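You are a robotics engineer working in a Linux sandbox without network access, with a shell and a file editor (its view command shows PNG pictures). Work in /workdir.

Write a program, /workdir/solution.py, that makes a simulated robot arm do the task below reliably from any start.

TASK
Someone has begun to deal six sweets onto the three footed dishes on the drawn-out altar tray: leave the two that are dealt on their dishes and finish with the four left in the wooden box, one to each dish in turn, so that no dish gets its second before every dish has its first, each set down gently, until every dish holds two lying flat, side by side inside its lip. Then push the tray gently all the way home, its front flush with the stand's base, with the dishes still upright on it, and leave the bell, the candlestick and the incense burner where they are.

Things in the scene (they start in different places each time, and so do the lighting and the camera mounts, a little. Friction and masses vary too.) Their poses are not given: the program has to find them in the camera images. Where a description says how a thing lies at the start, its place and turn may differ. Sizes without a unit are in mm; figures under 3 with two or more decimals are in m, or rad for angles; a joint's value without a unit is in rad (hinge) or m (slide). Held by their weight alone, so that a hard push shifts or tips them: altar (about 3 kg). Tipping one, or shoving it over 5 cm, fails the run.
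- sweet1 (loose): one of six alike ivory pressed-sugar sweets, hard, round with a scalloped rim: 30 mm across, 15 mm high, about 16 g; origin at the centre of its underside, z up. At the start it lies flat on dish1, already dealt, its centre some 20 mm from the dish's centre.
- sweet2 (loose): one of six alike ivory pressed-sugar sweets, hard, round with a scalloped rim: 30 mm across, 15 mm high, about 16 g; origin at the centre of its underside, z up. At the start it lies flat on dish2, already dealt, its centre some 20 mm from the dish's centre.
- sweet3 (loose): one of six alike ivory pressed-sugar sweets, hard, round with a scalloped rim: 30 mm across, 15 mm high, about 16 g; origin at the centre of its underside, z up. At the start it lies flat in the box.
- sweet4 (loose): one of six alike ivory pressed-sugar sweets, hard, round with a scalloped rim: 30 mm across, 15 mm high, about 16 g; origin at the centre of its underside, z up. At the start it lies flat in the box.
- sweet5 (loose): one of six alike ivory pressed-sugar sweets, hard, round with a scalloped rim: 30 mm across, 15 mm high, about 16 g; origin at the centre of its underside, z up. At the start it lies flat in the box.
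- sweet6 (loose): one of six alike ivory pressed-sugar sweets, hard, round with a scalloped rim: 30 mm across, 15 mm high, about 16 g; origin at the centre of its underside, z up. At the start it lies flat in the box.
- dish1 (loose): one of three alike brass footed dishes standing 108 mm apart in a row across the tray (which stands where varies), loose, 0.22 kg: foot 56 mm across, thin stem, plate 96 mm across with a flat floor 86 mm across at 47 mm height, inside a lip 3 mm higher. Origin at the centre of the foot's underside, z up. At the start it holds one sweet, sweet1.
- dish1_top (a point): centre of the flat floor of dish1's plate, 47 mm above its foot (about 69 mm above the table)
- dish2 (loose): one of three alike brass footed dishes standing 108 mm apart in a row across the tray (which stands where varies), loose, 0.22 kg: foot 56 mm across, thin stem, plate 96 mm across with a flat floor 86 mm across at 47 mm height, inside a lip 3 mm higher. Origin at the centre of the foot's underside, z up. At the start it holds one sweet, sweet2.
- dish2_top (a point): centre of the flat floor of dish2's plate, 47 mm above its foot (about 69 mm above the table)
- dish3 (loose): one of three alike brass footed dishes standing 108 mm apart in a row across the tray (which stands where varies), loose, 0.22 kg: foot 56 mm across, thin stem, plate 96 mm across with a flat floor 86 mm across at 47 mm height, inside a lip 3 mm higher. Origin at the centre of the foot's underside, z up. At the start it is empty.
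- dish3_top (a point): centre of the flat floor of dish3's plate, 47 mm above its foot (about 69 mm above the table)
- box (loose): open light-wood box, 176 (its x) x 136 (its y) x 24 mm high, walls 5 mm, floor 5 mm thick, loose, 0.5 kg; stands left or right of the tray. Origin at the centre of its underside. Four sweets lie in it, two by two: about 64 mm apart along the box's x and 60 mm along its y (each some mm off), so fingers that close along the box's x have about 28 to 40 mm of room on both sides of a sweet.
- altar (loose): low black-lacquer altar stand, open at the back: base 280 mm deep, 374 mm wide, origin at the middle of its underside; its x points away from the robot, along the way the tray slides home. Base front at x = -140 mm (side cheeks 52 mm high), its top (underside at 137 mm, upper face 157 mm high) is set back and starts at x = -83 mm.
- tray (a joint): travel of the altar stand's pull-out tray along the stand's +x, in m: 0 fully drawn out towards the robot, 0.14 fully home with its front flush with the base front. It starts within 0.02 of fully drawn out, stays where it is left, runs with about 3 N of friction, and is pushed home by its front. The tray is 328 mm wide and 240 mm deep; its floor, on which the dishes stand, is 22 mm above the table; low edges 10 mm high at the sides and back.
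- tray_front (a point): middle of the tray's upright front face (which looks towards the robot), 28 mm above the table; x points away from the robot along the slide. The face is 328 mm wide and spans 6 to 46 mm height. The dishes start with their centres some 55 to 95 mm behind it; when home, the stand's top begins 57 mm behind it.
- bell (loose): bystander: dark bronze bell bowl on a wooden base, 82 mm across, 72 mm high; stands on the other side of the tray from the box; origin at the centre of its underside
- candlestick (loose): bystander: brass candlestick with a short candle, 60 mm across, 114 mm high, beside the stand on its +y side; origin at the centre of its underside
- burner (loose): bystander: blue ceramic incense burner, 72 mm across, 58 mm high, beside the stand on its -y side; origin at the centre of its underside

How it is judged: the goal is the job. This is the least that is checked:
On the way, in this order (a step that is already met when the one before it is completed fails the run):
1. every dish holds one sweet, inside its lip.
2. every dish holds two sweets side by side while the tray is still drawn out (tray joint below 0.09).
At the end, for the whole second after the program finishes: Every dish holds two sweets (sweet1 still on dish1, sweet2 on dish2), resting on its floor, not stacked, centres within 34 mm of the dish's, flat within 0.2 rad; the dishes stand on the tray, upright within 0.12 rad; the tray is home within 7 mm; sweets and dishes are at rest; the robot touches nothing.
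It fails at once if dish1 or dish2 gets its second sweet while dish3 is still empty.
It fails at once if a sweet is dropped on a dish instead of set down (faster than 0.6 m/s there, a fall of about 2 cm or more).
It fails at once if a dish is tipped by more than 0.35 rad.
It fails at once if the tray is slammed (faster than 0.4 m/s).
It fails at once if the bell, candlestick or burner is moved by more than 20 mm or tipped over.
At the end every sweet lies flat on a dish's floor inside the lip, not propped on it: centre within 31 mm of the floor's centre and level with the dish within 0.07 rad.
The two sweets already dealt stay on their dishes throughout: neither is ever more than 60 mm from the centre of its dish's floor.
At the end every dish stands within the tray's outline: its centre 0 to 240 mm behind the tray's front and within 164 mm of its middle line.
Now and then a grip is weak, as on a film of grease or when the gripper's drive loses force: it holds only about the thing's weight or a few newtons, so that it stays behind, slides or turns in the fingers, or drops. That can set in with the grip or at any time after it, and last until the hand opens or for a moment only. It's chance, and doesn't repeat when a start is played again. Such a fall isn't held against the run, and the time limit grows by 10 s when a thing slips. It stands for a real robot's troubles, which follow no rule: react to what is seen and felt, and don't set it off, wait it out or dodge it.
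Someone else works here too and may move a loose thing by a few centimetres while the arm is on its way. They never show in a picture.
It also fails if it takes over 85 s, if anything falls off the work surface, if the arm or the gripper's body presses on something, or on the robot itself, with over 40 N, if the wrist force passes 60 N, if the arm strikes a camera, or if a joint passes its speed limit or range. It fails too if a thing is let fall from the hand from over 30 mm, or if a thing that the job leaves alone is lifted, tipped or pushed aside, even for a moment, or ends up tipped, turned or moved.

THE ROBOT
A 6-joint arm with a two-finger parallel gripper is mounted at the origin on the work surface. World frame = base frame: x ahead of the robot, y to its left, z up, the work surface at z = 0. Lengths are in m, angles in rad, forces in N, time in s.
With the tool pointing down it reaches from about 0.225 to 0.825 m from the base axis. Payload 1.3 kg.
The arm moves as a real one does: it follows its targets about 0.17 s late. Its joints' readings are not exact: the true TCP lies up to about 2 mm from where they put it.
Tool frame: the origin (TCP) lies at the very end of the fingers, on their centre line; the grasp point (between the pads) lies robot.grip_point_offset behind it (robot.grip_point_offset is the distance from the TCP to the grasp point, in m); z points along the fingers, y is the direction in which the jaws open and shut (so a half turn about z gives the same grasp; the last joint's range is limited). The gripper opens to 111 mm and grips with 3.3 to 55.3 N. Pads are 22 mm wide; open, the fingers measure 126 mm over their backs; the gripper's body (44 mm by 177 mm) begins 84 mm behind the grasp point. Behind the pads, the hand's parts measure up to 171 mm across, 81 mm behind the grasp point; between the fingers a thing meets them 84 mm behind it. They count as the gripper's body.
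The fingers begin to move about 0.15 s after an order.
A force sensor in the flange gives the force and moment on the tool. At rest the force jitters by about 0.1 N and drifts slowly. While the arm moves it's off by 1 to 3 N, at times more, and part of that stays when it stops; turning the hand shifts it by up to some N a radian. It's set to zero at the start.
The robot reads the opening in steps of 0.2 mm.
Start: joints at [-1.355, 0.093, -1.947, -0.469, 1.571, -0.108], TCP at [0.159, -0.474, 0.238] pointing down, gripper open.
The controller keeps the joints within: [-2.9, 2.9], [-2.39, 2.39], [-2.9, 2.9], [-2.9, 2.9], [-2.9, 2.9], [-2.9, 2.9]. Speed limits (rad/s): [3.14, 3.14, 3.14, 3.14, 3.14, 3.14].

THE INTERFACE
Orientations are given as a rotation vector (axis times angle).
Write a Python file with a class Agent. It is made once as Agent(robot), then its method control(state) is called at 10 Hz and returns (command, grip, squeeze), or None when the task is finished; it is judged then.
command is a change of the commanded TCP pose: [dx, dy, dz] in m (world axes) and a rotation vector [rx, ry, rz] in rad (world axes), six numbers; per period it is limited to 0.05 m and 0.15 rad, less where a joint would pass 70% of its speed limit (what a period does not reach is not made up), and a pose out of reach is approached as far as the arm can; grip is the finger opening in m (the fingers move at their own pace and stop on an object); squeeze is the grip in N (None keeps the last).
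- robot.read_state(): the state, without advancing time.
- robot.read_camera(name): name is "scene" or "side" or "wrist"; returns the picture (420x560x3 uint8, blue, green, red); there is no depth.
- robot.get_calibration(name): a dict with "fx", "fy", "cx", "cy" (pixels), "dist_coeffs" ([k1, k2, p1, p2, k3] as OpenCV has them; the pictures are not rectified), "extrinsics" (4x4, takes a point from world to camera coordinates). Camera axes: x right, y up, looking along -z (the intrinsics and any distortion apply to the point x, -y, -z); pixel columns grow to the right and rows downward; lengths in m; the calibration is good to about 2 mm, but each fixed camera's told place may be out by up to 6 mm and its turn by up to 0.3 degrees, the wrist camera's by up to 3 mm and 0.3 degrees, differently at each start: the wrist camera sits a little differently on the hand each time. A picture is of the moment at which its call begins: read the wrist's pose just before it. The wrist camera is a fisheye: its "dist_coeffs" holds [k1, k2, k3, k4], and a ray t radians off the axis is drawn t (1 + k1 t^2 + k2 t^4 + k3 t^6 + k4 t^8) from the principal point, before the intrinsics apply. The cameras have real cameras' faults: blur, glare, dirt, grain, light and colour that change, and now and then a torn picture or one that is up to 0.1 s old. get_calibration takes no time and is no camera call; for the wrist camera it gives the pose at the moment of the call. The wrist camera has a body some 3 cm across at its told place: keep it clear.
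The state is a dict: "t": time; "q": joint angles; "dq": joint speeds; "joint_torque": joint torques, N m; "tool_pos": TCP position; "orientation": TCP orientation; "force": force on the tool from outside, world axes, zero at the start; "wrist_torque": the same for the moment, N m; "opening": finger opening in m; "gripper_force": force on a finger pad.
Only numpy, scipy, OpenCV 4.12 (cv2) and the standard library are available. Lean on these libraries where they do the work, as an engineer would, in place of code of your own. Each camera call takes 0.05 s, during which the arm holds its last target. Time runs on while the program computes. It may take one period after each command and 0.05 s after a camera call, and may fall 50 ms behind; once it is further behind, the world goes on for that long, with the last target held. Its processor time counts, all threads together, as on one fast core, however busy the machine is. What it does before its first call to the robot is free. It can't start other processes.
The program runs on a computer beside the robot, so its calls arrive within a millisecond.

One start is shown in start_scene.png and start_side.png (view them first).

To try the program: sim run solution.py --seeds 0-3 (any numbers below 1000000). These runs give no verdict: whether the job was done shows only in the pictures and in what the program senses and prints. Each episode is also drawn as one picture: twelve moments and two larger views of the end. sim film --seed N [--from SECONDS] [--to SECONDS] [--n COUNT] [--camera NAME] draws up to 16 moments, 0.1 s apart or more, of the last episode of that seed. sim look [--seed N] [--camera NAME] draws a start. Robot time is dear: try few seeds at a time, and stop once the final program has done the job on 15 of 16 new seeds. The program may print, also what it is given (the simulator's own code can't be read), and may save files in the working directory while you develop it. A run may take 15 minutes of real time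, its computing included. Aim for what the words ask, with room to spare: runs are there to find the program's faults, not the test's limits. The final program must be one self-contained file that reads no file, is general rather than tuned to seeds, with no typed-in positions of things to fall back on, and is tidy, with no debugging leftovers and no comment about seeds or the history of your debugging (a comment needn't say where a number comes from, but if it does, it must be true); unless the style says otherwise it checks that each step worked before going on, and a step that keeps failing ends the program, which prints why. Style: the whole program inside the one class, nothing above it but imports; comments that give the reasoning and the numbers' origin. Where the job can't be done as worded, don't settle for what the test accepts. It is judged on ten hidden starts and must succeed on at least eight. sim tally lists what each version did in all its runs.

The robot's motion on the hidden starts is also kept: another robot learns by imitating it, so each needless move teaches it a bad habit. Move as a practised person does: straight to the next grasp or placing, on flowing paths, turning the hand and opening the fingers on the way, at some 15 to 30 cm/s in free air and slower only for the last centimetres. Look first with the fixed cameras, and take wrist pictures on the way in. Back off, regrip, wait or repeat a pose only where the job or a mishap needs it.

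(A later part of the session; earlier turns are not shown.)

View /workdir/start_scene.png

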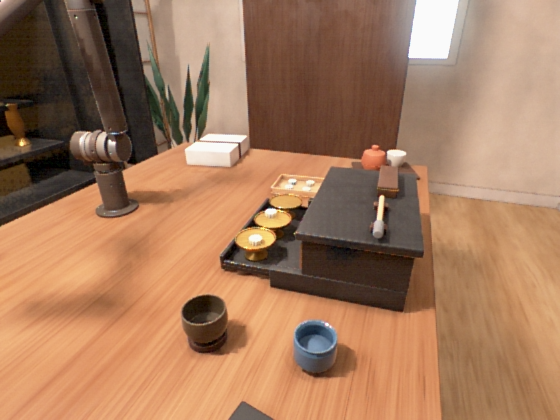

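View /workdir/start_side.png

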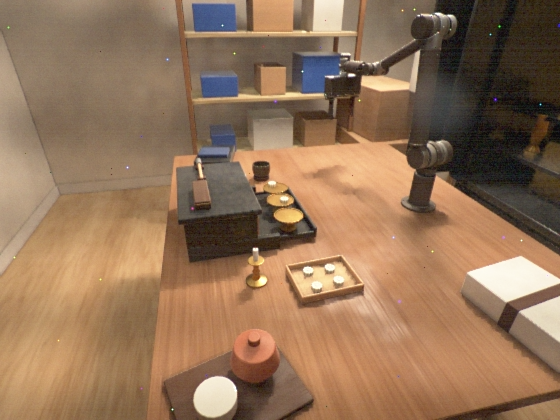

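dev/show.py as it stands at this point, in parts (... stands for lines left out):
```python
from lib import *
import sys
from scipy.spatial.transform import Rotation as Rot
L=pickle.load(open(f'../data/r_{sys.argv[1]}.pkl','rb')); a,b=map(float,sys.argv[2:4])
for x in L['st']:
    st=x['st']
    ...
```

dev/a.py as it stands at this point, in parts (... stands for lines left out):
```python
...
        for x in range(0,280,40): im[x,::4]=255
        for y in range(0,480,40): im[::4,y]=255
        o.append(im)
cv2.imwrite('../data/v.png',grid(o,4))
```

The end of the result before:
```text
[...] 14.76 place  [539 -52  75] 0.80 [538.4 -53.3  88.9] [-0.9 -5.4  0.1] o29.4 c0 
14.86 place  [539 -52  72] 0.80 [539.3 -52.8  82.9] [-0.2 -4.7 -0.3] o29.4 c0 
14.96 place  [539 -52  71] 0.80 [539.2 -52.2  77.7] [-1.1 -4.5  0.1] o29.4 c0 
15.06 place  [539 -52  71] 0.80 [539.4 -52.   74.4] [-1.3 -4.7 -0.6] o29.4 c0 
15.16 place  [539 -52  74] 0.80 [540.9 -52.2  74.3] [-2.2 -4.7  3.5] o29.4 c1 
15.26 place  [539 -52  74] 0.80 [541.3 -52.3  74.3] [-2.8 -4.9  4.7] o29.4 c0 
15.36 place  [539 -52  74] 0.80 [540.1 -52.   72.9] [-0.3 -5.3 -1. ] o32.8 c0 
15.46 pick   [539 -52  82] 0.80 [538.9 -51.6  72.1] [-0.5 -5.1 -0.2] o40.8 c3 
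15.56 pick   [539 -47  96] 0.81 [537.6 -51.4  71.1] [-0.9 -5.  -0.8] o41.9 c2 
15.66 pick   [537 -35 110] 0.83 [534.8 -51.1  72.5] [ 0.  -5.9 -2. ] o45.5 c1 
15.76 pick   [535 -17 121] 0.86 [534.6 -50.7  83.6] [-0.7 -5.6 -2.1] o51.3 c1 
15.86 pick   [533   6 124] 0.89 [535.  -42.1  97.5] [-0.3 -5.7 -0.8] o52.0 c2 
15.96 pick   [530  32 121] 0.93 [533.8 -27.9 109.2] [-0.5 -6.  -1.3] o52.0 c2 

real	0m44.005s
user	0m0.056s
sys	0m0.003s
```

```bash
cd /workdir/dev; cat > pics.py <<'E'
from lib import *
import sys; sys.path.insert(0,'..')
from solution import Agent
from types import SimpleNamespace as NS
def view(A,x):
    A.state=x['st']; A.wrist=(0,x['cal']); A.holding=x['holding']; A.robot.read_camera=lambda n:x['im']
    return A.wrist_view()
if __name__=='__main__':
    L=pickle.load(open(f'../data/r_{sys.argv[1]}.pkl','rb')); a,b=map(float,sys.argv[2:4])
    A=Agent(NS(grip_point_offset=.0115))
    W=[x for x in L['im'] if x['n']=='wrist' and a<=x['st']['t']<=b]
    o=[]
    for i in np.unique(np.linspace(0,len(W)-1,12).round().astype(int)):
        x=W[i]; v=view(A,x); im=x['im'].copy()
        cv2.drawContours(im,cv2.findContours(v.hand,cv2.RETR_LIST,1)[0],-1,(0,255,0),1)
        im=im[40:340,80:520].copy()
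        cv2.putText(im,'%.2f'%x['st']['t'],(5,15),0,.5,(255,0,0),2); o.append(im)
    cv2.imwrite('../data/v.png',grid(o,4))
E
python3 pics.py 5 13.9 24.5; python3 show.py 5 20 24.2
```

View /workdir/data/v.png

```text
20.06 place  [495 342 117] 1.36 [484.  413.4  87.6] [-0.1 -5.4 -1.6] o29.4 c1 
20.16 place  [499 315 118] 1.31 [488.5 387.4 101.7] [ 0.6 -6.4 -0.8] o29.4 c2 
20.26 place  [503 288 118] 1.26 [492.8 360.6 111.1] [ 0.8 -6.   0.1] o29.4 c2 
20.36 place  [507 262 118] 1.21 [496.2 332.9 114.7] [ 0.7 -6.1 -0.5] o29.4 c2 
20.46 place  [511 235 118] 1.15 [500.2 305.5 115.8] [ 0.7 -5.1 -1.3] o29.4 c1 
20.56 place  [515 208 118] 1.10 [504.3 278.6 116.3] [ 0.4 -5.   0.4] o29.4 c1 
20.66 place  [519 182 118] 1.05 [508.2 251.9 116.5] [-0.5 -5.4 -0.2] o29.4 c3 
20.76 place  [523 155 118] 1.00 [512.2 225.3 116.6] [ 0.2 -5.5 -2.2] o29.4 c3 
20.86 place  [529 115 118] 0.92 [516.2 198.6 116.7] [ 0.1 -4.4 -0.8] o29.4 c18 z72:[-3  4]/1.5
21.01 place  [533  85 118] 0.86 [522.8 158.7 116.8] [ 0.6 -5.8 -0.3] o29.4 c23 z72:[-2  3]/1.2 z72:[-3  2]/1.6 z46:[-4  0]/1.4
21.16 place  [536  65 118] 0.82 [528.3 120.5 116.8] [-0.1 -5.5 -0.2] o29.4 c22 z72:[-2  3]/1.4 z72:[-2  1]/1.7 z46:[-3  0]/1.6
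21.31 place  [539  55 106] 0.80 [532.6  88.5 116.9] [ 0.2 -4.7 -0.7] o29.4 c29 z72:[-2  1]/1.5 z72:[-1  0]/1.8 z46:[-2  0]/1.6
21.46 place  [539  55  89] 0.80 [536.1  65.6 117.1] [-0.1 -7.1 -0.9] o29.4 c31 z72:[-1  0]/1.6 z72:[-1  0]/1.8 z46:[-2  0]/1.6
21.61 place  [539  55  80] 0.80 [539.2  55.4 112.2] [-1.3 -6.1  0.4] o29.4 c29 z72:[-1  0]/1.4 z72:[-1  0]/1.6 z46:[-1  0]/1.5
21.76 place  [538  55  75] 0.80 [538.5  54.6  95.8] [-0.7 -4.8 -0.8] o29.4 c41 z72:[-1  0]/1.1 z72:[-1  0]/1.2 z46:[-1  0]/1.3
21.91 place  [538  55  72] 0.80 [538.6  54.7  84.2] [-1.3 -4.6 -0.7] o29.4 c0 
22.01 place  [538  55  71] 0.80 [538.9  54.8  79.4] [-0.4 -5.6 -0.3] o29.4 c0 
22.11 place  [538  55  71] 0.80 [538.6  54.9  75.1] [-1.  -4.3 -0.7] o29.4 c0 
22.21 place  [538  55  74] 0.80 [539.6  54.9  74.1] [-0.8 -4.8  1.9] o29.4 c0 
22.31 place  [538  55  74] 0.80 [540.2  55.   74.1] [-0.7 -4.5  3.2] o29.4 c0 
22.41 place  [538  55  74] 0.80 [539.3  55.   73. ] [-0.1 -4.5 -0.1] o32.8 c0 
22.51 pick   [538  55  92] 0.80 [538.4  55.1  72.5] [-0.7 -5.3 -0.2] o40.8 c19 z72:[0 1]/0.8 z84:[0 1]/1.0
22.66 pick   [540  55 105] 0.84 [537.   55.   71.7] [ 0.4 -4.6 -0.5] o41.9 c0 
22.76 pick   [545  54 116] 0.91 [532.8  55.   76.5] [-0.5 -5.2 -1.3] o41.9 c0 
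22.86 pick   [551  52 118] 1.03 [535.6  55.1  90.3] [-0.1 -4.7 -1.7] o41.9 c19 z72:[0 1]/0.9 z84:[-2 -2]/1.0
23.01 pick   [558  51 118] 1.15 [540.2  55.1 106. ] [-0.3 -4.4 -1. ] o41.9 c26 z72:[0 0]/0.9 z84:[-1 -1]/1.0
23.16 pick   [565  49 118] 1.27 [545.4  54.  111.3] [-1.7 -5.2 -1.2] o41.9 c25 z72:[0 1]/0.9 z84:[-2 -2]/1.0
23.31 pick   [569  47 110] 1.35 [553.2  52.4 117. ] [-1.7 -5.  -1.3] o41.9 c26 z72:[0 1]/0.9 z84:[-1  0]/1.1
23.46 pick   [571  46  87] 1.39 [559.6  50.5 117.1] [-0.4 -5.2 -0.1] o41.9 c18 z72:[1 0]/1.0 z84:[ 0 -2]/1.1
23.61 pick   [571  47  74] 1.38 [563.4  48.9 109.5] [-1.  -6.5 -1.1] o41.9 c17 z72:[-1  1]/0.9 z84:[0 1]/1.0
23.76 pick   [568  48  73] 1.38 [569.1  47.8  94. ] [ 0.9 -6.2 -1.2] o41.9 c21 z72:[-1  0]/1.0 z84:[-10   4]/1.0
23.91 pick   [567  48  80] 1.38 [573.1  47.5  83.6] [ 1.  -5.2  2.7] o41.9 c0 
24.01 recove [568  48  80] 1.38 [574.6  47.5  83.4] [-2.7 -6.  12.7] o41.9 c1 
24.11 recove [568  48  80] 1.38 [574.3  47.5  83.4] [-1.  -6.1 10.8] o41.9 c63 z72:[-1  1]/0.8 z72:[-1  1]/0.9
```

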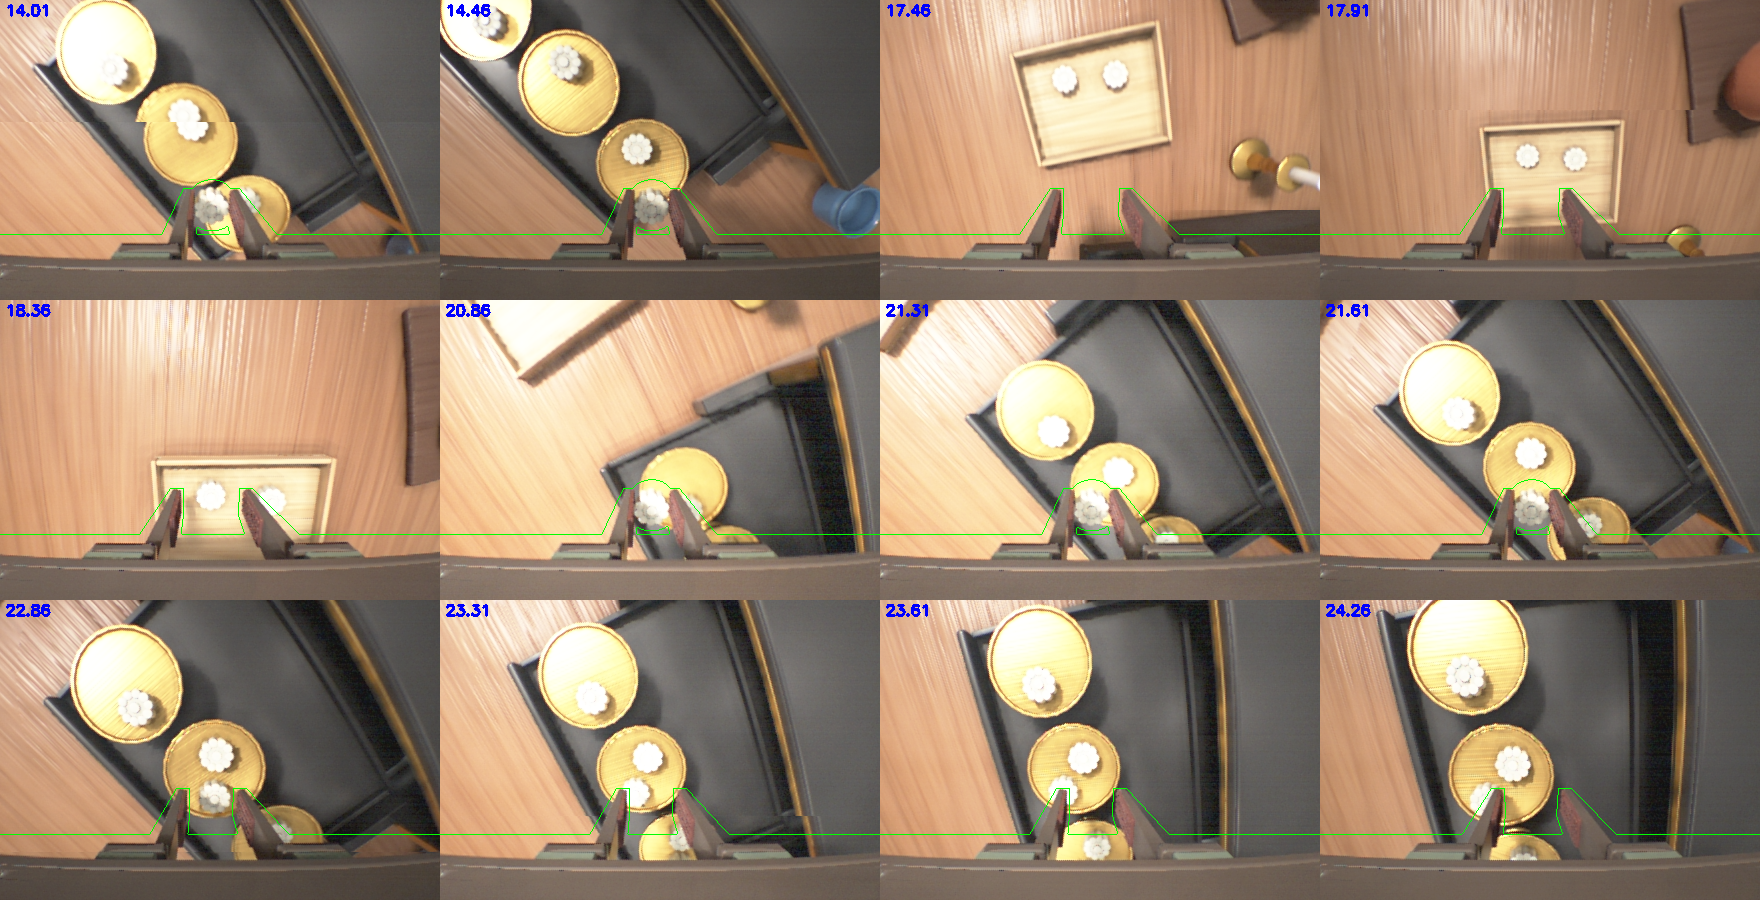

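```bash
cd /workdir; python3 - <<'E'
s=open('solution.py').read()
def between(a,b,new):
    global s
    i=s.index(a); j=s.index(b,i); s=s[:i]+new+s[j:]
def rep(a,b):
    global s
    assert s.count(a)==1,(a,s.count(a)); s=s.replace(a,b)
between("    def job(self):","    def mishap(",'''    def job(self):
        self.survey()
        sweet = None  # one that has to be fetched before the next from the box
        while sweet or not self.all_dealt():
            if (yield from self.pick(sweet or self.boxed_sweet())) and (yield from self.place()):
                sweet = yield from self.check_placing()
            else:
                sweet = yield from self.recover()
        yield from self.push_tray_home()

    def all_dealt(self):
        return all(dish.count == 2 for dish in self.dishes)

''')
between("    def pick(self","    def seat(",'''    def pick(self, sweet):
        """Swoop onto a sweet, following it with the wrist camera, and grip it."""
        low = sweet.floor + self.TIP_GAP
        yaw, unseen, began, guard = None, 0, self.state["t"], self.force_guard()
        while True:
            tool = self.state["tool_pos"]
            away = self.dist(tool[:2], sweet.xy)
            if tool[2] > low + self.SWEET_H or not self.settled(sweet):
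                if away < 0.16:
                    view = self.wrist_view()
                    self.track(view, [sweet.holder or self.box])
                    unseen = 0 if self.follow(sweet, view) else unseen + (away < 0.02)
                elif self.undecided_dishes():
                    self.track(self.wrist_view(), self.dishes)
                yaw, room = self.hand_yaw(sweet.xy, low, self.PICK_OPEN, yaw, sweet)
                if tool[2] > self.launch[2] + self.SWEET_H:
                    self.grip = self.PICK_OPEN if room > 0.004 else self.SLIM_OPEN
            # The jaws start 0.15 s after the order, by when the last 3 mm are done.
            if away < 0.003 and tool[2] < low + 0.004 and self.settled(sweet):
                break
            if unseen > 6:
                return self.leave(sweet, "the sweet is not where it was")
            if next(guard) > 6 and away < 0.02:
                return self.leave(sweet, "the fingers came down on something")
            if self.state["t"] - began > 10:
                raise self.GiveUp("cannot line the hand up on a sweet")
            yield self.swoop(sweet.xy, yaw, low, self.settled(sweet))
        self.grip, opening, began = 0.0, np.inf, self.state["t"]
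        # The jaws are shut once they have left their open width and come to rest.
        while self.state["t"] - began < 1.2 and (
                opening > self.SLIM_OPEN - 0.005 or opening - self.state["opening"] > 0.001):
            opening = self.state["opening"]
            yield self.steer(sweet.xy, yaw, low)
        if not self.HELD_MIN < self.state["opening"] < 2 * self.SWEET_R + 0.005:
            return self.leave(sweet, "the jaws did not close on a sweet")
        self.holding, self.tip_gap = True, self.state["tool_pos"][2] - sweet.floor
        return self.leave(sweet)

    def leave(self, sweet, trouble=None):
        """End of a pick: the sweet is in the hand or, after trouble, has to be looked for."""
        self.launch, self.last_seen = self.pose.copy(), sweet.xy
        if sweet.holder:
            sweet.holder.count -= 1
            self.expect(sweet.holder, sweet.xy, present=False)
        if trouble:
            self.mishap(trouble)
        return not trouble

    def place(self):
        """Carry the held sweet to the dish whose turn it is and set it down."""
        low = self.DISH_FLOOR + self.tip_gap
        dish = yaw = None
        began, guard = self.state["t"], self.force_guard()
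        while True:
            tool = self.state["tool_pos"]
            if self.state["opening"] < self.HELD_MIN:
                self.holding = False
                self.mishap("the sweet slipped out of the fingers")
                return False
            self.last_seen = tool[:2]
            if dish is None or tool[2] > low + self.SWEET_H or not self.settled(dish):
                if dish and (self.dist(tool[:2], dish.xy) < 0.16 or self.undecided_dishes()):
                    self.track(self.wrist_view(), self.dishes + [self.tray])
                if dish is not self.next_dish():
                    dish, yaw = self.next_dish(), None
                spot, yaw = self.seat(dish, low, yaw)
            # Touch-down is felt; failing that, the arm's reading is good to 2 mm.
            pressed = next(guard) > (2.0 if tool[2] < low + 0.006 else 3.5)
            if self.dist(tool[:2], spot) < 0.005 and (
                    tool[2] < low - 0.001 or (pressed and tool[2] < low + self.SWEET_H + 0.003)):
                break
            if self.state["t"] - began > 12:
                raise self.GiveUp("cannot line the sweet up over its dish")
            ready = self.settled(dish) and not self.undecided_dishes()
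            yield self.swoop(spot, yaw, low - 0.002, ready, creep=0.008)
        # The target runs ahead of the arm: take it back so that the sweet is not pressed on.
        self.grip, self.rate[:], began = self.SLIM_OPEN, 0.0, self.state["t"]
        while self.state["opening"] < self.SLIM_OPEN - 0.006:
            if self.state["t"] - began > 2:
                raise self.GiveUp("the jaws do not open")
            yield self.steer(spot, yaw, tool[2] + 0.001)
        self.holding, self.launch = False, self.pose.copy()
        dish.count += 1
        self.expect(dish, spot, present=True)
        self.placed = SimpleNamespace(dish=dish, xy=spot, felt_flat=tool[2] < low + 0.002)
        return True

''')
between("    def check_placing(","    def misplaced(",'''    def check_placing(self):
        """Look back at the dish while leaving it.  Returns a sweet that needs redoing, if any.

        The hand heads for its next goal at once.  It comes back for a proper look only if the
        pictures or the height of the touch-down raise a doubt.
        """
        dish, spot = self.placed.dish, self.placed.xy
        if self.all_dealt():
            onward, yaw, tilt = self.push_start(), self.tray.yaw, self.PUSH_TILT
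        else:
            sweet = self.boxed_sweet()
            onward, tilt = sweet.xy, 0.0
            yaw, _ = self.hand_yaw(onward, sweet.floor + self.TIP_GAP, self.PICK_OPEN, None, sweet)
        for step in range(24):
            if self.state["tool_pos"][2] > self.launch[2] + 0.005:
                self.track(self.wrist_view(), self.dishes + [self.tray])
            spots = self.contents(dish)
            present = spots[-1][1] > self.SWEET_SCORE
            wrong = self.misplaced(dish, spot) if present else None
            seen = min(self.looks_at(dish, xy) for xy, _ in spots) > 1.2
            if present and not wrong and (seen or (step >= 6 and self.placed.felt_flat)):
                return None
            if wrong and step >= 16:
                self.mishap("the sweet does not lie clear on the dish's floor")
                return wrong
            if step < 6 and self.placed.felt_flat:
                yield self.swoop(onward, yaw, self.CRUISE, tilt=tilt)
            else:
                yield self.swoop(dish.xy - 0.03 * self.unit(self.launch[3]), self.launch[3], self.CRUISE)
        dish.count -= 1
        self.mishap("the sweet is not on the dish")
        return (yield from self.recover())

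''')
rep("yield self.swoop(goal, heading, height, height)","yield self.swoop(goal, heading, height)")
rep("if sweet.holder in (None, self.box):","if sweet.floor < self.DISH_FLOOR:")
rep("""            yield self.swoop(self.push_start(), yaw, self.PUSH_Z, self.DISH_RIM - 0.01,
                             tilt=self.PUSH_TILT)""","""            yield self.swoop(self.push_start(), yaw, self.PUSH_Z, tilt=self.PUSH_TILT)""")
between("    def swoop(","    def steer(",'''    def swoop(self, xy, yaw, low, ready=True, creep=0.0, tilt=0.0):
        """One period of an arch: up from the last contact, across, and down to `low` at xy.

        The hand keeps above a funnel at either end that clears everything near it.  It leaves
        the funnel's bottom only when over the goal and `ready`, and rises again if the goal
        moves away.  The last `creep` metres down are slow.
        """
        here, z, tool = self.pose[:2], self.pose[2], self.state["tool_pos"]
        points = self.obstacles(None)
        points = points[points[:, 2] < self.CRUISE - 0.02]  # the taller things stand off the paths
        girth = self.state["opening"] / 2 + self.FINGER_THICK + 0.005

        def funnel_bottom(at):
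            room = np.maximum(np.linalg.norm(points[:, :2] - at, axis=1) - girth, 0)
            return np.max(points[:, 2] + 0.013 - self.SLOPE * room, initial=self.SWEET_H + 0.013)

        hover = max(funnel_bottom(xy), low)
        away = self.dist(here, xy) + 0.05 * abs(yaw - self.pose[3])
        if ready and away < 0.005 and self.dist(tool[:2], xy) < 0.005 + 0.6 * max(tool[2] - hover, 0):
            height = low
        else:
            height = min(hover + self.SLOPE * max(away - 0.005, 0), max(self.CRUISE, hover, z - 0.015))
        leash = np.inf
        if z < min(height - 0.004, self.CRUISE - 0.02):
            gained = z + max(self.rate[2], 0) * self.period - funnel_bottom(here)
            leash = max(gained, 0) / self.SLOPE
        sink = min(self.SINK, 0.03 + 3.0 * max(z - low - creep, 0)) if creep else self.SINK
        return self.steer(xy, yaw, height, tilt, leash, sink)

''')
rep("""        self.rate += change / scale / max(1, np.linalg.norm(change) / (self.ACCEL * dt))
""","""        change[[0, 1, 3, 4]] /= max(1, np.linalg.norm(change[[0, 1, 3, 4]]) / (self.ACCEL * dt))
        change[2] = np.clip(change[2], -self.ACCEL * dt, self.ACCEL * dt)
        self.rate += change / scale
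""")
rep("""    SPEED, CLIMB, BRAKE, ACCEL = 0.27, 0.18, 0.5, 0.8  # m/s and m/s^2 in free air
""","""    SPEED, CLIMB, SINK = 0.27, 0.18, 0.12  # m/s across, up and down
    BRAKE, ACCEL = 0.45, 0.6               # m/s^2
    SLOPE = 0.8          # rise per run where a path leaves or nears a contact
""")
between("    def forget(","    def rank_dishes(",'''    def expect(self, holder, xy, present):
        """Where a sweet has just come or gone, swap the old evidence for a weak belief."""
        at = self.turned(xy - holder.xy, -holder.yaw)
        distance = np.linalg.norm(self.grid(holder.half, 0.001) - at, axis=-1)
        near = distance < 0.022
        holder.weight[near] = 0.02
        holder.evidence[near] = 0.02 * present * np.exp(-(distance[near] / 0.005) ** 2)

    def looks_at(self, holder, xy):
        """Roughly how many recent clear pictures the evidence at a place rests on."""
        cell = np.round((self.turned(xy - holder.xy, -holder.yaw) + holder.half) / 0.001).astype(int)
        return holder.weight[tuple(np.clip(cell, 0, np.array(holder.weight.shape) - 1))]

''')
rep("""known to about 2 mm.\"\"\"
        return thing.variance < 0.002 ** 2""","""known to under 3 mm.\"\"\"
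        return thing.variance < 0.0028 ** 2""")
rep("(0.3 * sweep)","(0.2 * sweep)")
rep("hand[pixels([(0.025, y, -0.09) for y in (-0.085, 0, 0.085)])[:, 1].min():] = 1","hand[pixels([(0.022, 0, -0.091)])[0, 1]:] = 1")
open('solution.py','w').write(s)
E
dev/go.sh 8-11; cd dev; python3 show.py 8 0 9;  python3 show.py 8 24 40; python3 pics.py 8 0 40
```

View /workdir/data/v.png

```text
seed 8: ran (32.77 s, 0.17 s of it while the program computed)
  peaks (forces smoothed over 0.04 s; joint_speed as a share of its limit): {'wrist_N': 18.79, 'joint_speed': 0.29}
  printed:
    Done: two sweets on every dish and the tray is home.
    FINAL [[([-7.0, -17.0], 0.94), ([9.0, 19.0], 0.91)], [([-8.0, -21.0], 0.94), ([8.0, 17.0], 0.93)], [([16.0, -11.0], 0.95), ([-14.0, 12.0], 0.94)]]
seed 9: stopped at 37.23 s: the program stopped with an error, or used up its computing time (37.23 s, 0.18 s of it while the program computed)
  peaks (forces smoothed over 0.04 s; joint_speed as a share of its limit): {'wrist_N': 13.13, 'joint_speed': 0.33}
  printed:
    Traceback (most recent call last):
      File "/workdir/dev/logged.py", line 876, in control
    OSError: [Errno 27] File too large
    19.8 s: the sweet slipped out of the fingers
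    Done: two sweets on every dish and the tray is home.
    FINAL [[([10.0, -17.0], 0.87), ([-10.0, 18.0], 0.6)], [([9.0, 19.0], 0.75), ([-8.0, -18.0], 0.73)], [([7.0, 22.0], 0.81), ([-5.0, -17.0], 0.54)]]
seed 10: ran (36.34 s, 0.19 s of it while the program computed)
  peaks (forces smoothed over 0.04 s; joint_speed as a share of its limit): {'wrist_N': 17.35, 'joint_speed': 0.35}
  printed:
    Done: two sweets on every dish and the tray is home.
    FINAL [[([-2.0, 18.0], 0.93), ([-1.0, -18.0], 0.9)], [([2.0, 23.0], 0.95), ([-3.0, -18.0], 0.93)], [([9.0, 16.0], 0.95), ([-12.0, -17.0], 0.94)]]
seed 11: ran (32.34 s, 0.29 s of it while the program computed)
  peaks (forces smoothed over 0.04 s; joint_speed as a share of its limit): {'wrist_N': 16.51, 'joint_speed': 0.35}
  printed:
    Done: two sweets on every dish and the tray is home.
    FINAL [[([4.0, -18.0], 0.96), ([-4.0, 20.0], 0.93)], [([3.0, -20.0], 0.95), ([-2.0, 18.0], 0.93)], [([-8.0, 17.0], 0.92), ([11.0, -20.0], 0.9)]]
seed 8 drawn, picture: /workdir/pics/film_29_8.png
seed 9 drawn, picture: /workdir/pics/film_29_9.png
seed 10 drawn, picture: /workdir/pics/film_29_10.png
seed 11 drawn, picture: /workdir/pics/film_29_11.png
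4 run
0.00 pick   [ 165 -472  232] -1.25 [ 157.4 -469.9  228.5] [0. 0. 0.] o111.1 c386 
0.37 pick   [ 176 -468  222] -1.25 [ 157.4 -469.2  227.4] [ 0.4  0.8 -2.2] o111.1 c6 
0.47 pick   [ 193 -463  213] -1.26 [ 158.2 -472.7  230.2] [-0.7  0.7 -0.1] o107.7 c3 
0.57 pick   [ 216 -455  203] -1.27 [ 168.2 -470.1  226.1] [-0.9  1.2 -0.1] o93.9 c4 
0.67 pick   [ 241 -447  194] -1.28 [ 182.1 -465.7  217.9] [-0.1  0.4  1. ] o78.3 c6 
0.77 pick   [ 267 -438  184] -1.29 [ 201.5 -459.4  208.6] [-0.3  0.9 -0.7] o62.4 c6 
0.87 pick   [ 293 -430  174] -1.30 [ 224.8 -451.9  199.2] [ 0.3  1.  -1.3] o53.3 c7 
0.97 pick   [ 318 -421  165] -1.31 [ 249.8 -443.8  189.7] [-0.4  1.2 -0.7] o52.2 c1 
1.07 pick   [ 344 -413  155] -1.32 [ 275.  -435.2  179.8] [ 0.1  0.5 -0.3] o52.0 c7 
1.17 pick   [ 369 -404  145] -1.33 [ 299.3 -424.5  167.7] [ 0.5  1.7 -1.3] o52.0 c2 
1.27 pick   [ 407 -389  127] -1.35 [ 323.9 -414.9  156.6] [-0.2  0.9 -1.8] o52.0 c54 z24:[-10   3]/3.9 z20:[-2  7]/4.0
1.42 pick   [ 435 -378  109] -1.36 [ 360.8 -400.7  143.1] [-1.9  0.5 -0.9] o52.0 c60 z24:[-3  1]/3.1 z20:[-7  2]/3.2
1.57 pick   [ 452 -370   91] -1.37 [ 395.3 -387.6  126.6] [-0.9  1.7 -0.4] o52.0 c41 z24:[-2  2]/2.6 z20:[-4  1]/2.7
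1.72 pick   [ 459 -366   73] -1.37 [ 426.7 -372.7  108.8] [-0.3  1.4 -0.8] o52.0 c56 z24:[-1  2]/2.3 z20:[-2  2]/2.4
1.87 pick   [ 461 -365   55] -1.37 [ 446.6 -363.5   90.9] [-0.5  2.8 -0.9] o52.0 c56 z24:[5 3]/1.9 z20:[3 3]/2.0
2.02 pick   [ 461 -365   37] -1.37 [ 456.8 -360.1   74. ] [-0.3  1.9 -1.5] o52.0 c52 z24:[1 0]/1.3 z20:[0 0]/1.5
2.17 pick   [ 460 -364   19] -1.37 [ 461.7 -362.4   58.9] [ 0.2  1.1 -1.1] o52.0 c55 z24:[-3  1]/1.1 z20:[-2  1]/1.3
2.32 pick   [ 460 -364    9] -1.37 [ 462.9 -363.8   42.3] [-0.4  1.6 -0. ] o52.0 c55 z24:[-1  0]/0.9
2.47 pick   [ 460 -364    9] -1.37 [ 461.8 -363.5   24.3] [-0.7  0.9 -1.1] o52.0 c51 z24:[-1  1]/0.8 z20:[1 0]/1.0
2.62 pick   [ 460 -364    9] -1.37 [ 461.1 -363.2   12.8] [ 0.   0.6 -1.6] o52.0 c0 
2.72 pick   [ 460 -364    9] -1.37 [ 461.4 -363.5   10.8] [-0.4  0.7 -0.1] o52.0 c0 
2.82 pick   [ 460 -364    9] -1.37 [ 461.5 -363.6   10.2] [-0.   0.6 -0.1] o48.6 c0 
2.92 pick   [ 460 -364    9] -1.37 [ 461.5 -363.8   10.1] [ 0.2  0.6 -0.2] o34.8 c0 
3.02 pick   [ 460 -364    9] -1.37 [ 461.2 -364.    10.1] [-0.1  0.5 -0. ] o29.4 c0 
3.12 place  [ 460 -364   15] -1.37 [ 461.2 -364.    10.1] [-0.2  0.3  0.7] o29.4 c4 
3.22 place  [ 460 -364   27] -1.37 [ 461.2 -364.    10.1] [-0.6  1.3  0.8] o29.4 c4 
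3.32 place  [ 461 -359   45] -1.37 [ 460.3 -363.3   10.1] [1.2 0.3 0.3] o29.4 c1 
3.42 place  [ 463 -349   63] -1.35 [ 457.6 -361.6   15.3] [-0.9  1.5 -1.9] o29.4 c5 
3.52 place  [ 466 -334   81] -1.32 [ 457.2 -361.2   31. ] [-0.1  0.7 -2. ] o29.4 c4 
3.62 place  [ 470 -312   97] -1.28 [ 456.2 -359.6   49. ] [-0.6  1.1 -1.2] o29.4 c2 
3.72 place  [ 474 -286  109] -1.22 [ 458.8 -349.5   68. ] [-0.3  0.3 -0.3] o29.4 c3 
3.82 place  [ 479 -259  116] -1.17 [ 462.4 -332.    84.9] [ 0.5  0.1 -1.7] o29.4 c2 
3.92 place  [ 484 -233  118] -1.12 [ 467.1 -309.5   99.1] [ 1.   1.3 -1.3] o29.4 c5 
4.02 place  [ 488 -206  118] -1.07 [ 472.2 -284.   109. ] [ 0.3  1.1 -0.2] o29.4 c2 
4.12 place  [ 493 -180  118] -1.02 [ 477.4 -257.7  114.2] [ 0.5 -0.5 -1.3] o29.4 c5 
4.22 place  [ 498 -153  118] -0.97 [ 482.  -230.9  115.7] [ 0.2  0.6 -1.2] o29.4 c3 
4.32 place  [ 503 -126  118] -0.92 [ 486.4 -204.1  115.6] [ 0.8 -0.7 -1.1] o29.4 c4 
4.42 place  [ 507 -100  118] -0.87 [ 491.7 -177.7  116. ] [ 1.3 -0.3 -0.5] o29.4 c3 
4.52 place  [512 -73 118] -0.82 [ 496.8 -151.3  116. ] [ 1.  -0.6 -0.6] o29.4 c4 
4.62 place  [518 -38 118] -0.75 [ 502.  -124.9  116. ] [ 2.4 -0.  -0.2] o29.4 c23 z72:[-10   8]/4.7 z72:[-10   8]/4.6 z46:[-9  0]/4.2
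4.77 place  [523 -13 118] -0.70 [509.6 -85.  116.1] [ 2.2 -0.6 -1.1] o29.4 c32 z72:[-4  3]/3.7 z72:[-4  4]/3.6 z46:[-2  0]/3.3
4.92 place  [521   7 108] -0.67 [514.4 -49.7 116.1] [ 2.4  0.5 -0.7] o29.4 c27 z72:[-2  3]/3.0 z72:[-3  2]/2.9 z72:[-8 12]/4.2 z46:[-2  0]/2.7
5.07 place  [521  18  93] -0.66 [517.5 -24.5 117.3] [ 2.5 -0.3 -0.2] o29.4 c30 z72:[-1  1]/2.4 z72:[-1  2]/2.3 z46:[-2  0]/2.1
5.22 place  [519  20  83] -0.66 [522.1  -0.6 112.9] [ 3.6 -0.3  0.5] o29.4 c37 z72:[-1  0]/2.2 z72:[-1  1]/2.0 z72:[-3  3]/2.6 z46:[-2  0]/1.9
5.37 place  [518  21  77] -0.66 [520.9  13.6  98.4] [ 2.3  1.3 -1.9] o29.4 c33 z72:[-2  0]/2.0 z72:[-1  1]/1.7 z72:[-1  1]/1.6 z46:[-3  0]/1.7
5.52 place  [518  21  74] -0.66 [519.2  18.8  86.5] [ 3.  -0.3 -1.5] o29.4 c0 
5.62 place  [518  21  72] -0.66 [518.9  20.   81.4] [ 3.  -0.6 -0.7] o29.4 c0 
5.72 place  [518  21  72] -0.66 [518.2  20.7  77. ] [ 3.1 -0.6 -1.1] o29.4 c3 
5.82 place  [518  21  72] -0.66 [518.1  20.9  74.3] [ 3.2 -0.6 -0.8] o29.4 c1 
5.92 place  [518  21  75] -0.66 [519.   20.6  74.2] [ 2.2 -0.7  2.4] o29.4 c0 
6.02 place  [518  21  75] -0.66 [519.2  20.5  74.2] [ 2.7 -0.7  3.2] o29.4 c0 
6.12 place  [518  21  75] -0.66 [518.4  20.6  73.4] [ 4.3 -1.1 -0. ] o32.8 c0 
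6.22 check_ [518  21  81] -0.66 [517.5  20.7  72.8] [ 3.5 -0.7 -0.4] o40.8 c3 
6.32 check_ [518  21  93] -0.66 [516.3  20.9  72. ] [ 3.9  0.5 -0.6] o41.9 c2 
6.42 check_ [518  15 106] -0.67 [514.7  21.   74.8] [ 3.6 -0.8 -0.9] o41.9 c2 
6.52 check_ [518  -6 117] -0.70 [513.8  21.1  83.2] [ 3.4 -0.5 -1.4] o41.9 c23 z72:[-2 -1]/1.5 z72:[-1  0]/1.2 z72:[0 1]/1.2
6.67 pick   [518 -39 118] -0.76 [515.8  19.2 100.2] [ 3.4  1.4 -0.4] o41.9 c36 z72:[-1 -1]/1.4 z72:[0 0]/1.1 z72:[0 0]/1.0 z46:[-2  0]/1.4
6.82 pick   [518 -66 118] -0.81 [517.5  -1.5 113.5] [ 3.1  0.4 -0.3] o41.9 c3 
6.92 pick   [518 -93 118] -0.85 [517.8 -21.9 116.4] [ 2.   0.5 -0.2] o45.5 c5 
7.02 pick   [ 518 -120  118] -0.90 [517.6 -49.7 117.9] [ 2.7  0.6 -1.3] o51.3 c5 
7.12 pick   [ 518 -147  118] -0.94 [518.  -77.2 121. ] [ 1.9  1.2 -0.4] o52.0 c2 
7.22 pick   [ 518 -174  118] -0.99 [ 518.5 -104.3  122.8] [ 0.9  0.5 -0.4] o52.0 c4 
7.32 pick   [ 518 -201  118] -1.03 [ 518.3 -131.3  123. ] [ 2.9 -0.1 -1.6] o52.0 c3 
7.42 pick   [ 518 -228  118] -1.08 [ 518.2 -158.3  123.1] [ 1.1  1.2 -1.6] o52.0 c4 
7.52 pick   [ 518 -255  118] -1.13 [ 518.2 -185.2  123.2] [1.3 0.8 0. ] o52.0 c5 
7.62 pick   [ 518 -282  118] -1.17 [ 518.1 -212.2  123.2] [ 0.5  0.2 -0.5] o52.0 c3 
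7.72 pick   [ 518 -320  112] -1.23 [ 518.1 -239.1  123.3] [ 0.4  1.8 -0.4] o52.0 c53 z24:[-1  2]/1.1 z20:[0 2]/4.7
7.87 pick   [ 518 -347   94] -1.28 [ 516.  -278.3  123.2] [0.5 1.6 0.1] o52.0 c69 z24:[0 2]/1.2 z20:[0 0]/3.6
8.02 pick   [ 518 -365   76] -1.31 [ 514.4 -316.   118.6] [-1.   0.7  0.7] o52.0 c63 z24:[0 1]/1.4 z20:[1 0]/3.1
8.17 pick   [ 518 -373   58] -1.33 [ 514.3 -342.   102.7] [-1.   0.9  0.1] o52.0 c56 z24:[0 0]/1.4 z20:[1 0]/2.5
8.32 pick   [ 519 -374   40] -1.33 [ 512.4 -364.9   85.4] [-1.2  0.5 -0.3] o52.0 c46 z24:[1 0]/1.4 z20:[1 0]/2.2
8.47 pick   [ 519 -374   22] -1.33 [ 514.  -374.8   67.2] [ 0.1  1.4 -0.4] o52.0 c43 z24:[1 0]/1.3 z20:[ 1 -1]/1.7
8.62 pick   [ 519 -374   10] -1.33 [ 517.1 -376.    47.7] [0.4 1.2 0.2] o52.0 c39 z24:[1 0]/1.2
8.77 pick   [ 519 -374    9] -1.33 [ 519.6 -376.5   29.8] [-0.4  1.4 -0.8] o52.0 c46 z24:[0 1]/1.1
8.92 pick   [ 519 -374    9] -1.33 [ 518.9 -375.8   15.5] [ 0.3  1.7 -1. ] o52.0 c2 
24.02 place  [ 501 -195   88] -1.77 [ 504.6 -204.4  115.7] [-1.6  1.9 -0.1] o29.4 c20 z72:[ 0 -3]/1.0 z46:[0 0]/1.2
24.17 place  [ 501 -195   80] -1.77 [ 503.5 -195.8  109.7] [-2.3  2.1  0.3] o29.4 c27 z72:[ 1 -1]/1.0 z46:[0 0]/1.1
24.32 place  [ 501 -195   75] -1.77 [ 501.6 -194.7   95. ] [-1.7  2.8 -0.5] o29.4 c24 z72:[ 0 -1]/0.9 z46:[0 0]/1.1
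24.47 place  [ 501 -195   72] -1.77 [ 501.4 -195.1   84.2] [-0.9  3.5  0.3] o29.4 c3 
24.57 place  [ 501 -195   72] -1.77 [ 501.8 -195.3   79.5] [-1.3  2.6  0. ] o29.4 c1 
24.67 place  [ 501 -195   72] -1.77 [ 501.6 -195.2   75.3] [-1.   2.3 -1.3] o29.4 c1 
24.77 place  [ 501 -195   72] -1.77 [ 502.2 -195.5   74.2] [-2.   2.7  1.9] o29.4 c2 
24.87 place  [ 501 -195   75] -1.77 [ 502.6 -195.8   74.2] [-2.3  3.2  3. ] o29.4 c0 
24.97 place  [ 501 -195   75] -1.77 [ 502.7 -195.8   74.2] [-2.2  3.3  3.3] o29.4 c0 
25.07 place  [ 501 -195   75] -1.77 [ 501.7 -195.3   73.1] [-0.6  2.8 -0.6] o32.8 c0 
25.17 check_ [ 501 -195   81] -1.77 [ 500.9 -195.    72.6] [-0.9  2.7  0.3] o40.8 c3 
25.27 check_ [ 501 -195   93] -1.77 [ 499.7 -194.4   71.5] [-1.   3.5 -0.9] o41.9 c0 
25.37 check_ [ 500 -194  106] -1.74 [ 498.2 -193.8   74.1] [-0.9  2.  -1. ] o41.9 c2 
25.47 check_ [ 495 -188  117] -1.65 [ 497.6 -193.5   82.9] [-1.3  4.1 -1.6] o41.9 c21 z72:[ 0 -1]/0.9 z46:[0 0]/1.2
25.62 push_t [ 489 -181  118] -1.53 [ 498.7 -194.1  101. ] [-1.   2.3 -1. ] o41.9 c26 z72:[ 0 -1]/1.0 z46:[0 0]/1.2 z46:[2 0]/1.2
25.82 push_t [ 483 -175  118] -1.41 [ 496.8 -192.1  117.5] [-0.6  1.5 -1.1] o41.9 c9 z46:[-1  0]/1.2
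25.97 push_t [ 477 -168  118] -1.29 [ 491.3 -186.3  119.4] [-0.8  1.8 -0.1] o32.1 c8 z46:[0 0]/1.2
26.12 push_t [ 471 -161  118] -1.17 [ 485.5 -179.4  119.9] [ 0.1  1.7 -1.1] o9.1 c8 z46:[0 0]/1.3
26.27 push_t [ 464 -154  118] -1.05 [ 479.5 -172.3  119.9] [ 0.6  0.4 -1.4] o0.4 c9 z46:[0 0]/1.3
26.42 push_t [ 458 -147  118] -0.94 [ 473.6 -165.2  120. ] [ 0.6  0.8 -0.2] o0.4 c10 z46:[-8  0]/1.3
26.57 push_t [ 452 -140  118] -0.82 [ 467.6 -158.   120. ] [ 1.7  0.6 -0.6] o0.4 c6 z46:[5 0]/1.3
26.72 push_t [ 446 -134  118] -0.70 [ 461.4 -151.   120.1] [ 1.9  0.9 -0. ] o0.4 c8 z46:[4 0]/1.2
26.87 push_t [ 440 -127  118] -0.58 [ 455.2 -144.2  120.2] [2.3 0.8 0.4] o0.4 c7 z46:[1 0]/1.2
27.02 push_t [ 434 -120  112] -0.46 [ 449.2 -137.2  120.2] [ 3.  -0.2 -0.1] o0.4 c7 z46:[-1  0]/1.2
27.17 push_t [ 428 -113  100] -0.34 [ 443.6 -130.3  120.1] [ 4.  -0.1  0.1] o0.4 c6 z46:[-1  0]/1.2
27.32 push_t [ 421 -106   89] -0.22 [ 438.1 -123.6  117.8] [ 4.1  0.2 -0.1] o0.4 c7 z46:[-2  0]/1.1
27.47 push_t [415 -99  76] -0.10 [ 432.6 -116.2  109.2] [5.3 0.9 1. ] o0.4 c7 z46:[-1  0]/1.1
27.62 push_t [409 -94  64] -0.01 [ 426.5 -109.6   97.6] [ 5.4 -0.1  1.2] o0.4 c7 z46:[-1  0]/1.1
27.77 push_t [406 -91  53] 0.04 [ 420.2 -103.3   85.3] [5.1 0.9 0.9] o0.4 c9 z46:[-1  0]/1.1
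27.92 push_t [406 -91  35] 0.05 [414.8 -97.8  72.9] [5.5 0.3 1.3] o0.4 c9 
28.07 push_t [406 -91  28] 0.05 [411.7 -94.6  61.4] [5.2 1.  2. ] o0.4 c2 
28.17 push_t [410 -90  25] 0.05 [410.7 -93.5  49.3] [6.6 0.3 0.4] o0.4 c0 
28.27 push_t [414 -90  25] 0.05 [410.4 -93.2  38.9] [5.8 1.  0.2] o0.4 c0 
28.37 push_t [418 -90  25] 0.05 [410.2 -92.7  32.3] [5.6 0.9 0.1] o0.4 c0 
28.47 push_t [422 -90  25] 0.05 [412.  -92.4  28.8] [6.1 0.2 0.2] o0.4 c0 
28.57 push_t [426 -90  25] 0.05 [416.4 -92.2  28.3] [5.7 0.5 0.1] o0.4 c0 
28.67 push_t [430 -90  25] 0.05 [419.9 -91.4  27. ] [5.6 1.3 0. ] o0.4 c0 
28.77 push_t [434 -89  25] 0.05 [423.7 -90.7  26.3] [ 5.5  0.7 -0.3] o0.4 c0 
28.87 push_t [439 -89  25] 0.05 [427.6 -90.   25.9] [5.7 1.3 0.1] o0.4 c0 
28.97 push_t [444 -89  25] 0.05 [431.4 -89.6  25.6] [2.9 1.9 3.3] o0.4 c0 
29.07 push_t [452 -89  25] 0.05 [434.9 -89.5  25.3] [1.8 1.  3.8] o0.4 c0 
29.17 push_t [461 -88  25] 0.05 [440.5 -89.2  25.4] [1.8 2.1 3.3] o0.4 c0 
29.27 push_t [473 -88  25] 0.05 [447.4 -88.9  25.3] [1.4 2.1 3.9] o0.4 c0 
29.37 push_t [485 -87  25] 0.05 [455.9 -88.5  25.3] [0.9 1.  3.3] o0.4 c0 
29.47 push_t [497 -86  25] 0.05 [466.3 -88.   25.3] [1.3 1.6 3.9] o0.4 c0 
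29.57 push_t [509 -86  25] 0.05 [477.7 -87.5  25.3] [1.6 1.7 3.4] o0.4 c1 
29.67 push_t [521 -85  25] 0.05 [489.5 -87.   25.3] [0.9 1.5 3.6] o0.4 c0 
29.77 push_t [530 -85  25] 0.05 [501.4 -86.4  25.2] [1.3 1.7 2.9] o0.4 c0 
29.87 push_t [537 -85  25] 0.05 [513.2 -85.9  25.2] [1.3 0.4 3.8] o0.4 c0 
29.97 push_t [542 -84  25] 0.05 [523.6 -85.4  25.2] [2.1 0.8 2.8] o0.4 c0 
30.07 push_t [546 -84  25] 0.05 [531.9 -85.   25.2] [2.3 1.5 4.2] o0.4 c0 
30.17 push_t [549 -84  25] 0.05 [538.2 -84.7  25.2] [2.2 0.7 3.2] o0.4 c0 
30.27 push_t [551 -84  25] 0.05 [543.  -84.5  25.2] [2.7 1.3 2. ] o0.4 c0 
30.37 push_t [553 -84  25] 0.05 [546.6 -84.3  25.2] [3.  1.2 2.8] o0.4 c0 
30.47 push_t [554 -84  25] 0.05 [549.3 -84.2  25.2] [2.3 1.2 2.8] o0.4 c0 
30.57 push_t [556 -84  25] 0.05 [551.4 -84.1  25.3] [3.  0.5 2. ] o0.4 c0 
30.67 push_t [557 -84  25] 0.05 [553.1 -84.   25.3] [2.9 1.4 2. ] o0.4 c0 
30.77 push_t [559 -84  25] 0.05 [554.1 -84.   25.2] [-0.8  1.4  4.3] o0.4 c0 
30.87 push_t [553 -84  31] 0.05 [554.3 -84.   25. ] [-6.7  2.8  9.5] o0.4 c0 
30.97 push_t [541 -84  40] 0.05 [554.3 -84.   25. ] [-9.1  2.5 12.2] o0.4 c0 
31.07 push_t [529 -85  45] 0.05 [553.9 -84.   25.5] [ 5.1  0.6 -1.7] o0.4 c0 
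31.17 push_t [522 -85  45] 0.05 [549.3 -83.4  33.4] [7.4 1.4 0.1] o0.4 c0 
31.27 push_t [519 -85  45] 0.05 [538.1 -82.7  39. ] [ 6.5  0.5 -0.5] o0.4 c0 
31.37 push_t [519 -85  45] 0.05 [528.6 -83.2  42.3] [6.6 1.1 0.1] o0.4 c1 
31.47        [519 -85  45] 0.05 [523.  -84.   43.8] [ 6.2  0.9 -0.5] o0.4 c0 
sh: -c: line 1: syntax error near unexpected token `('
sh: -c: line 1: `mv print('LOG',f) /workdir/data/r_9.pkl'
```

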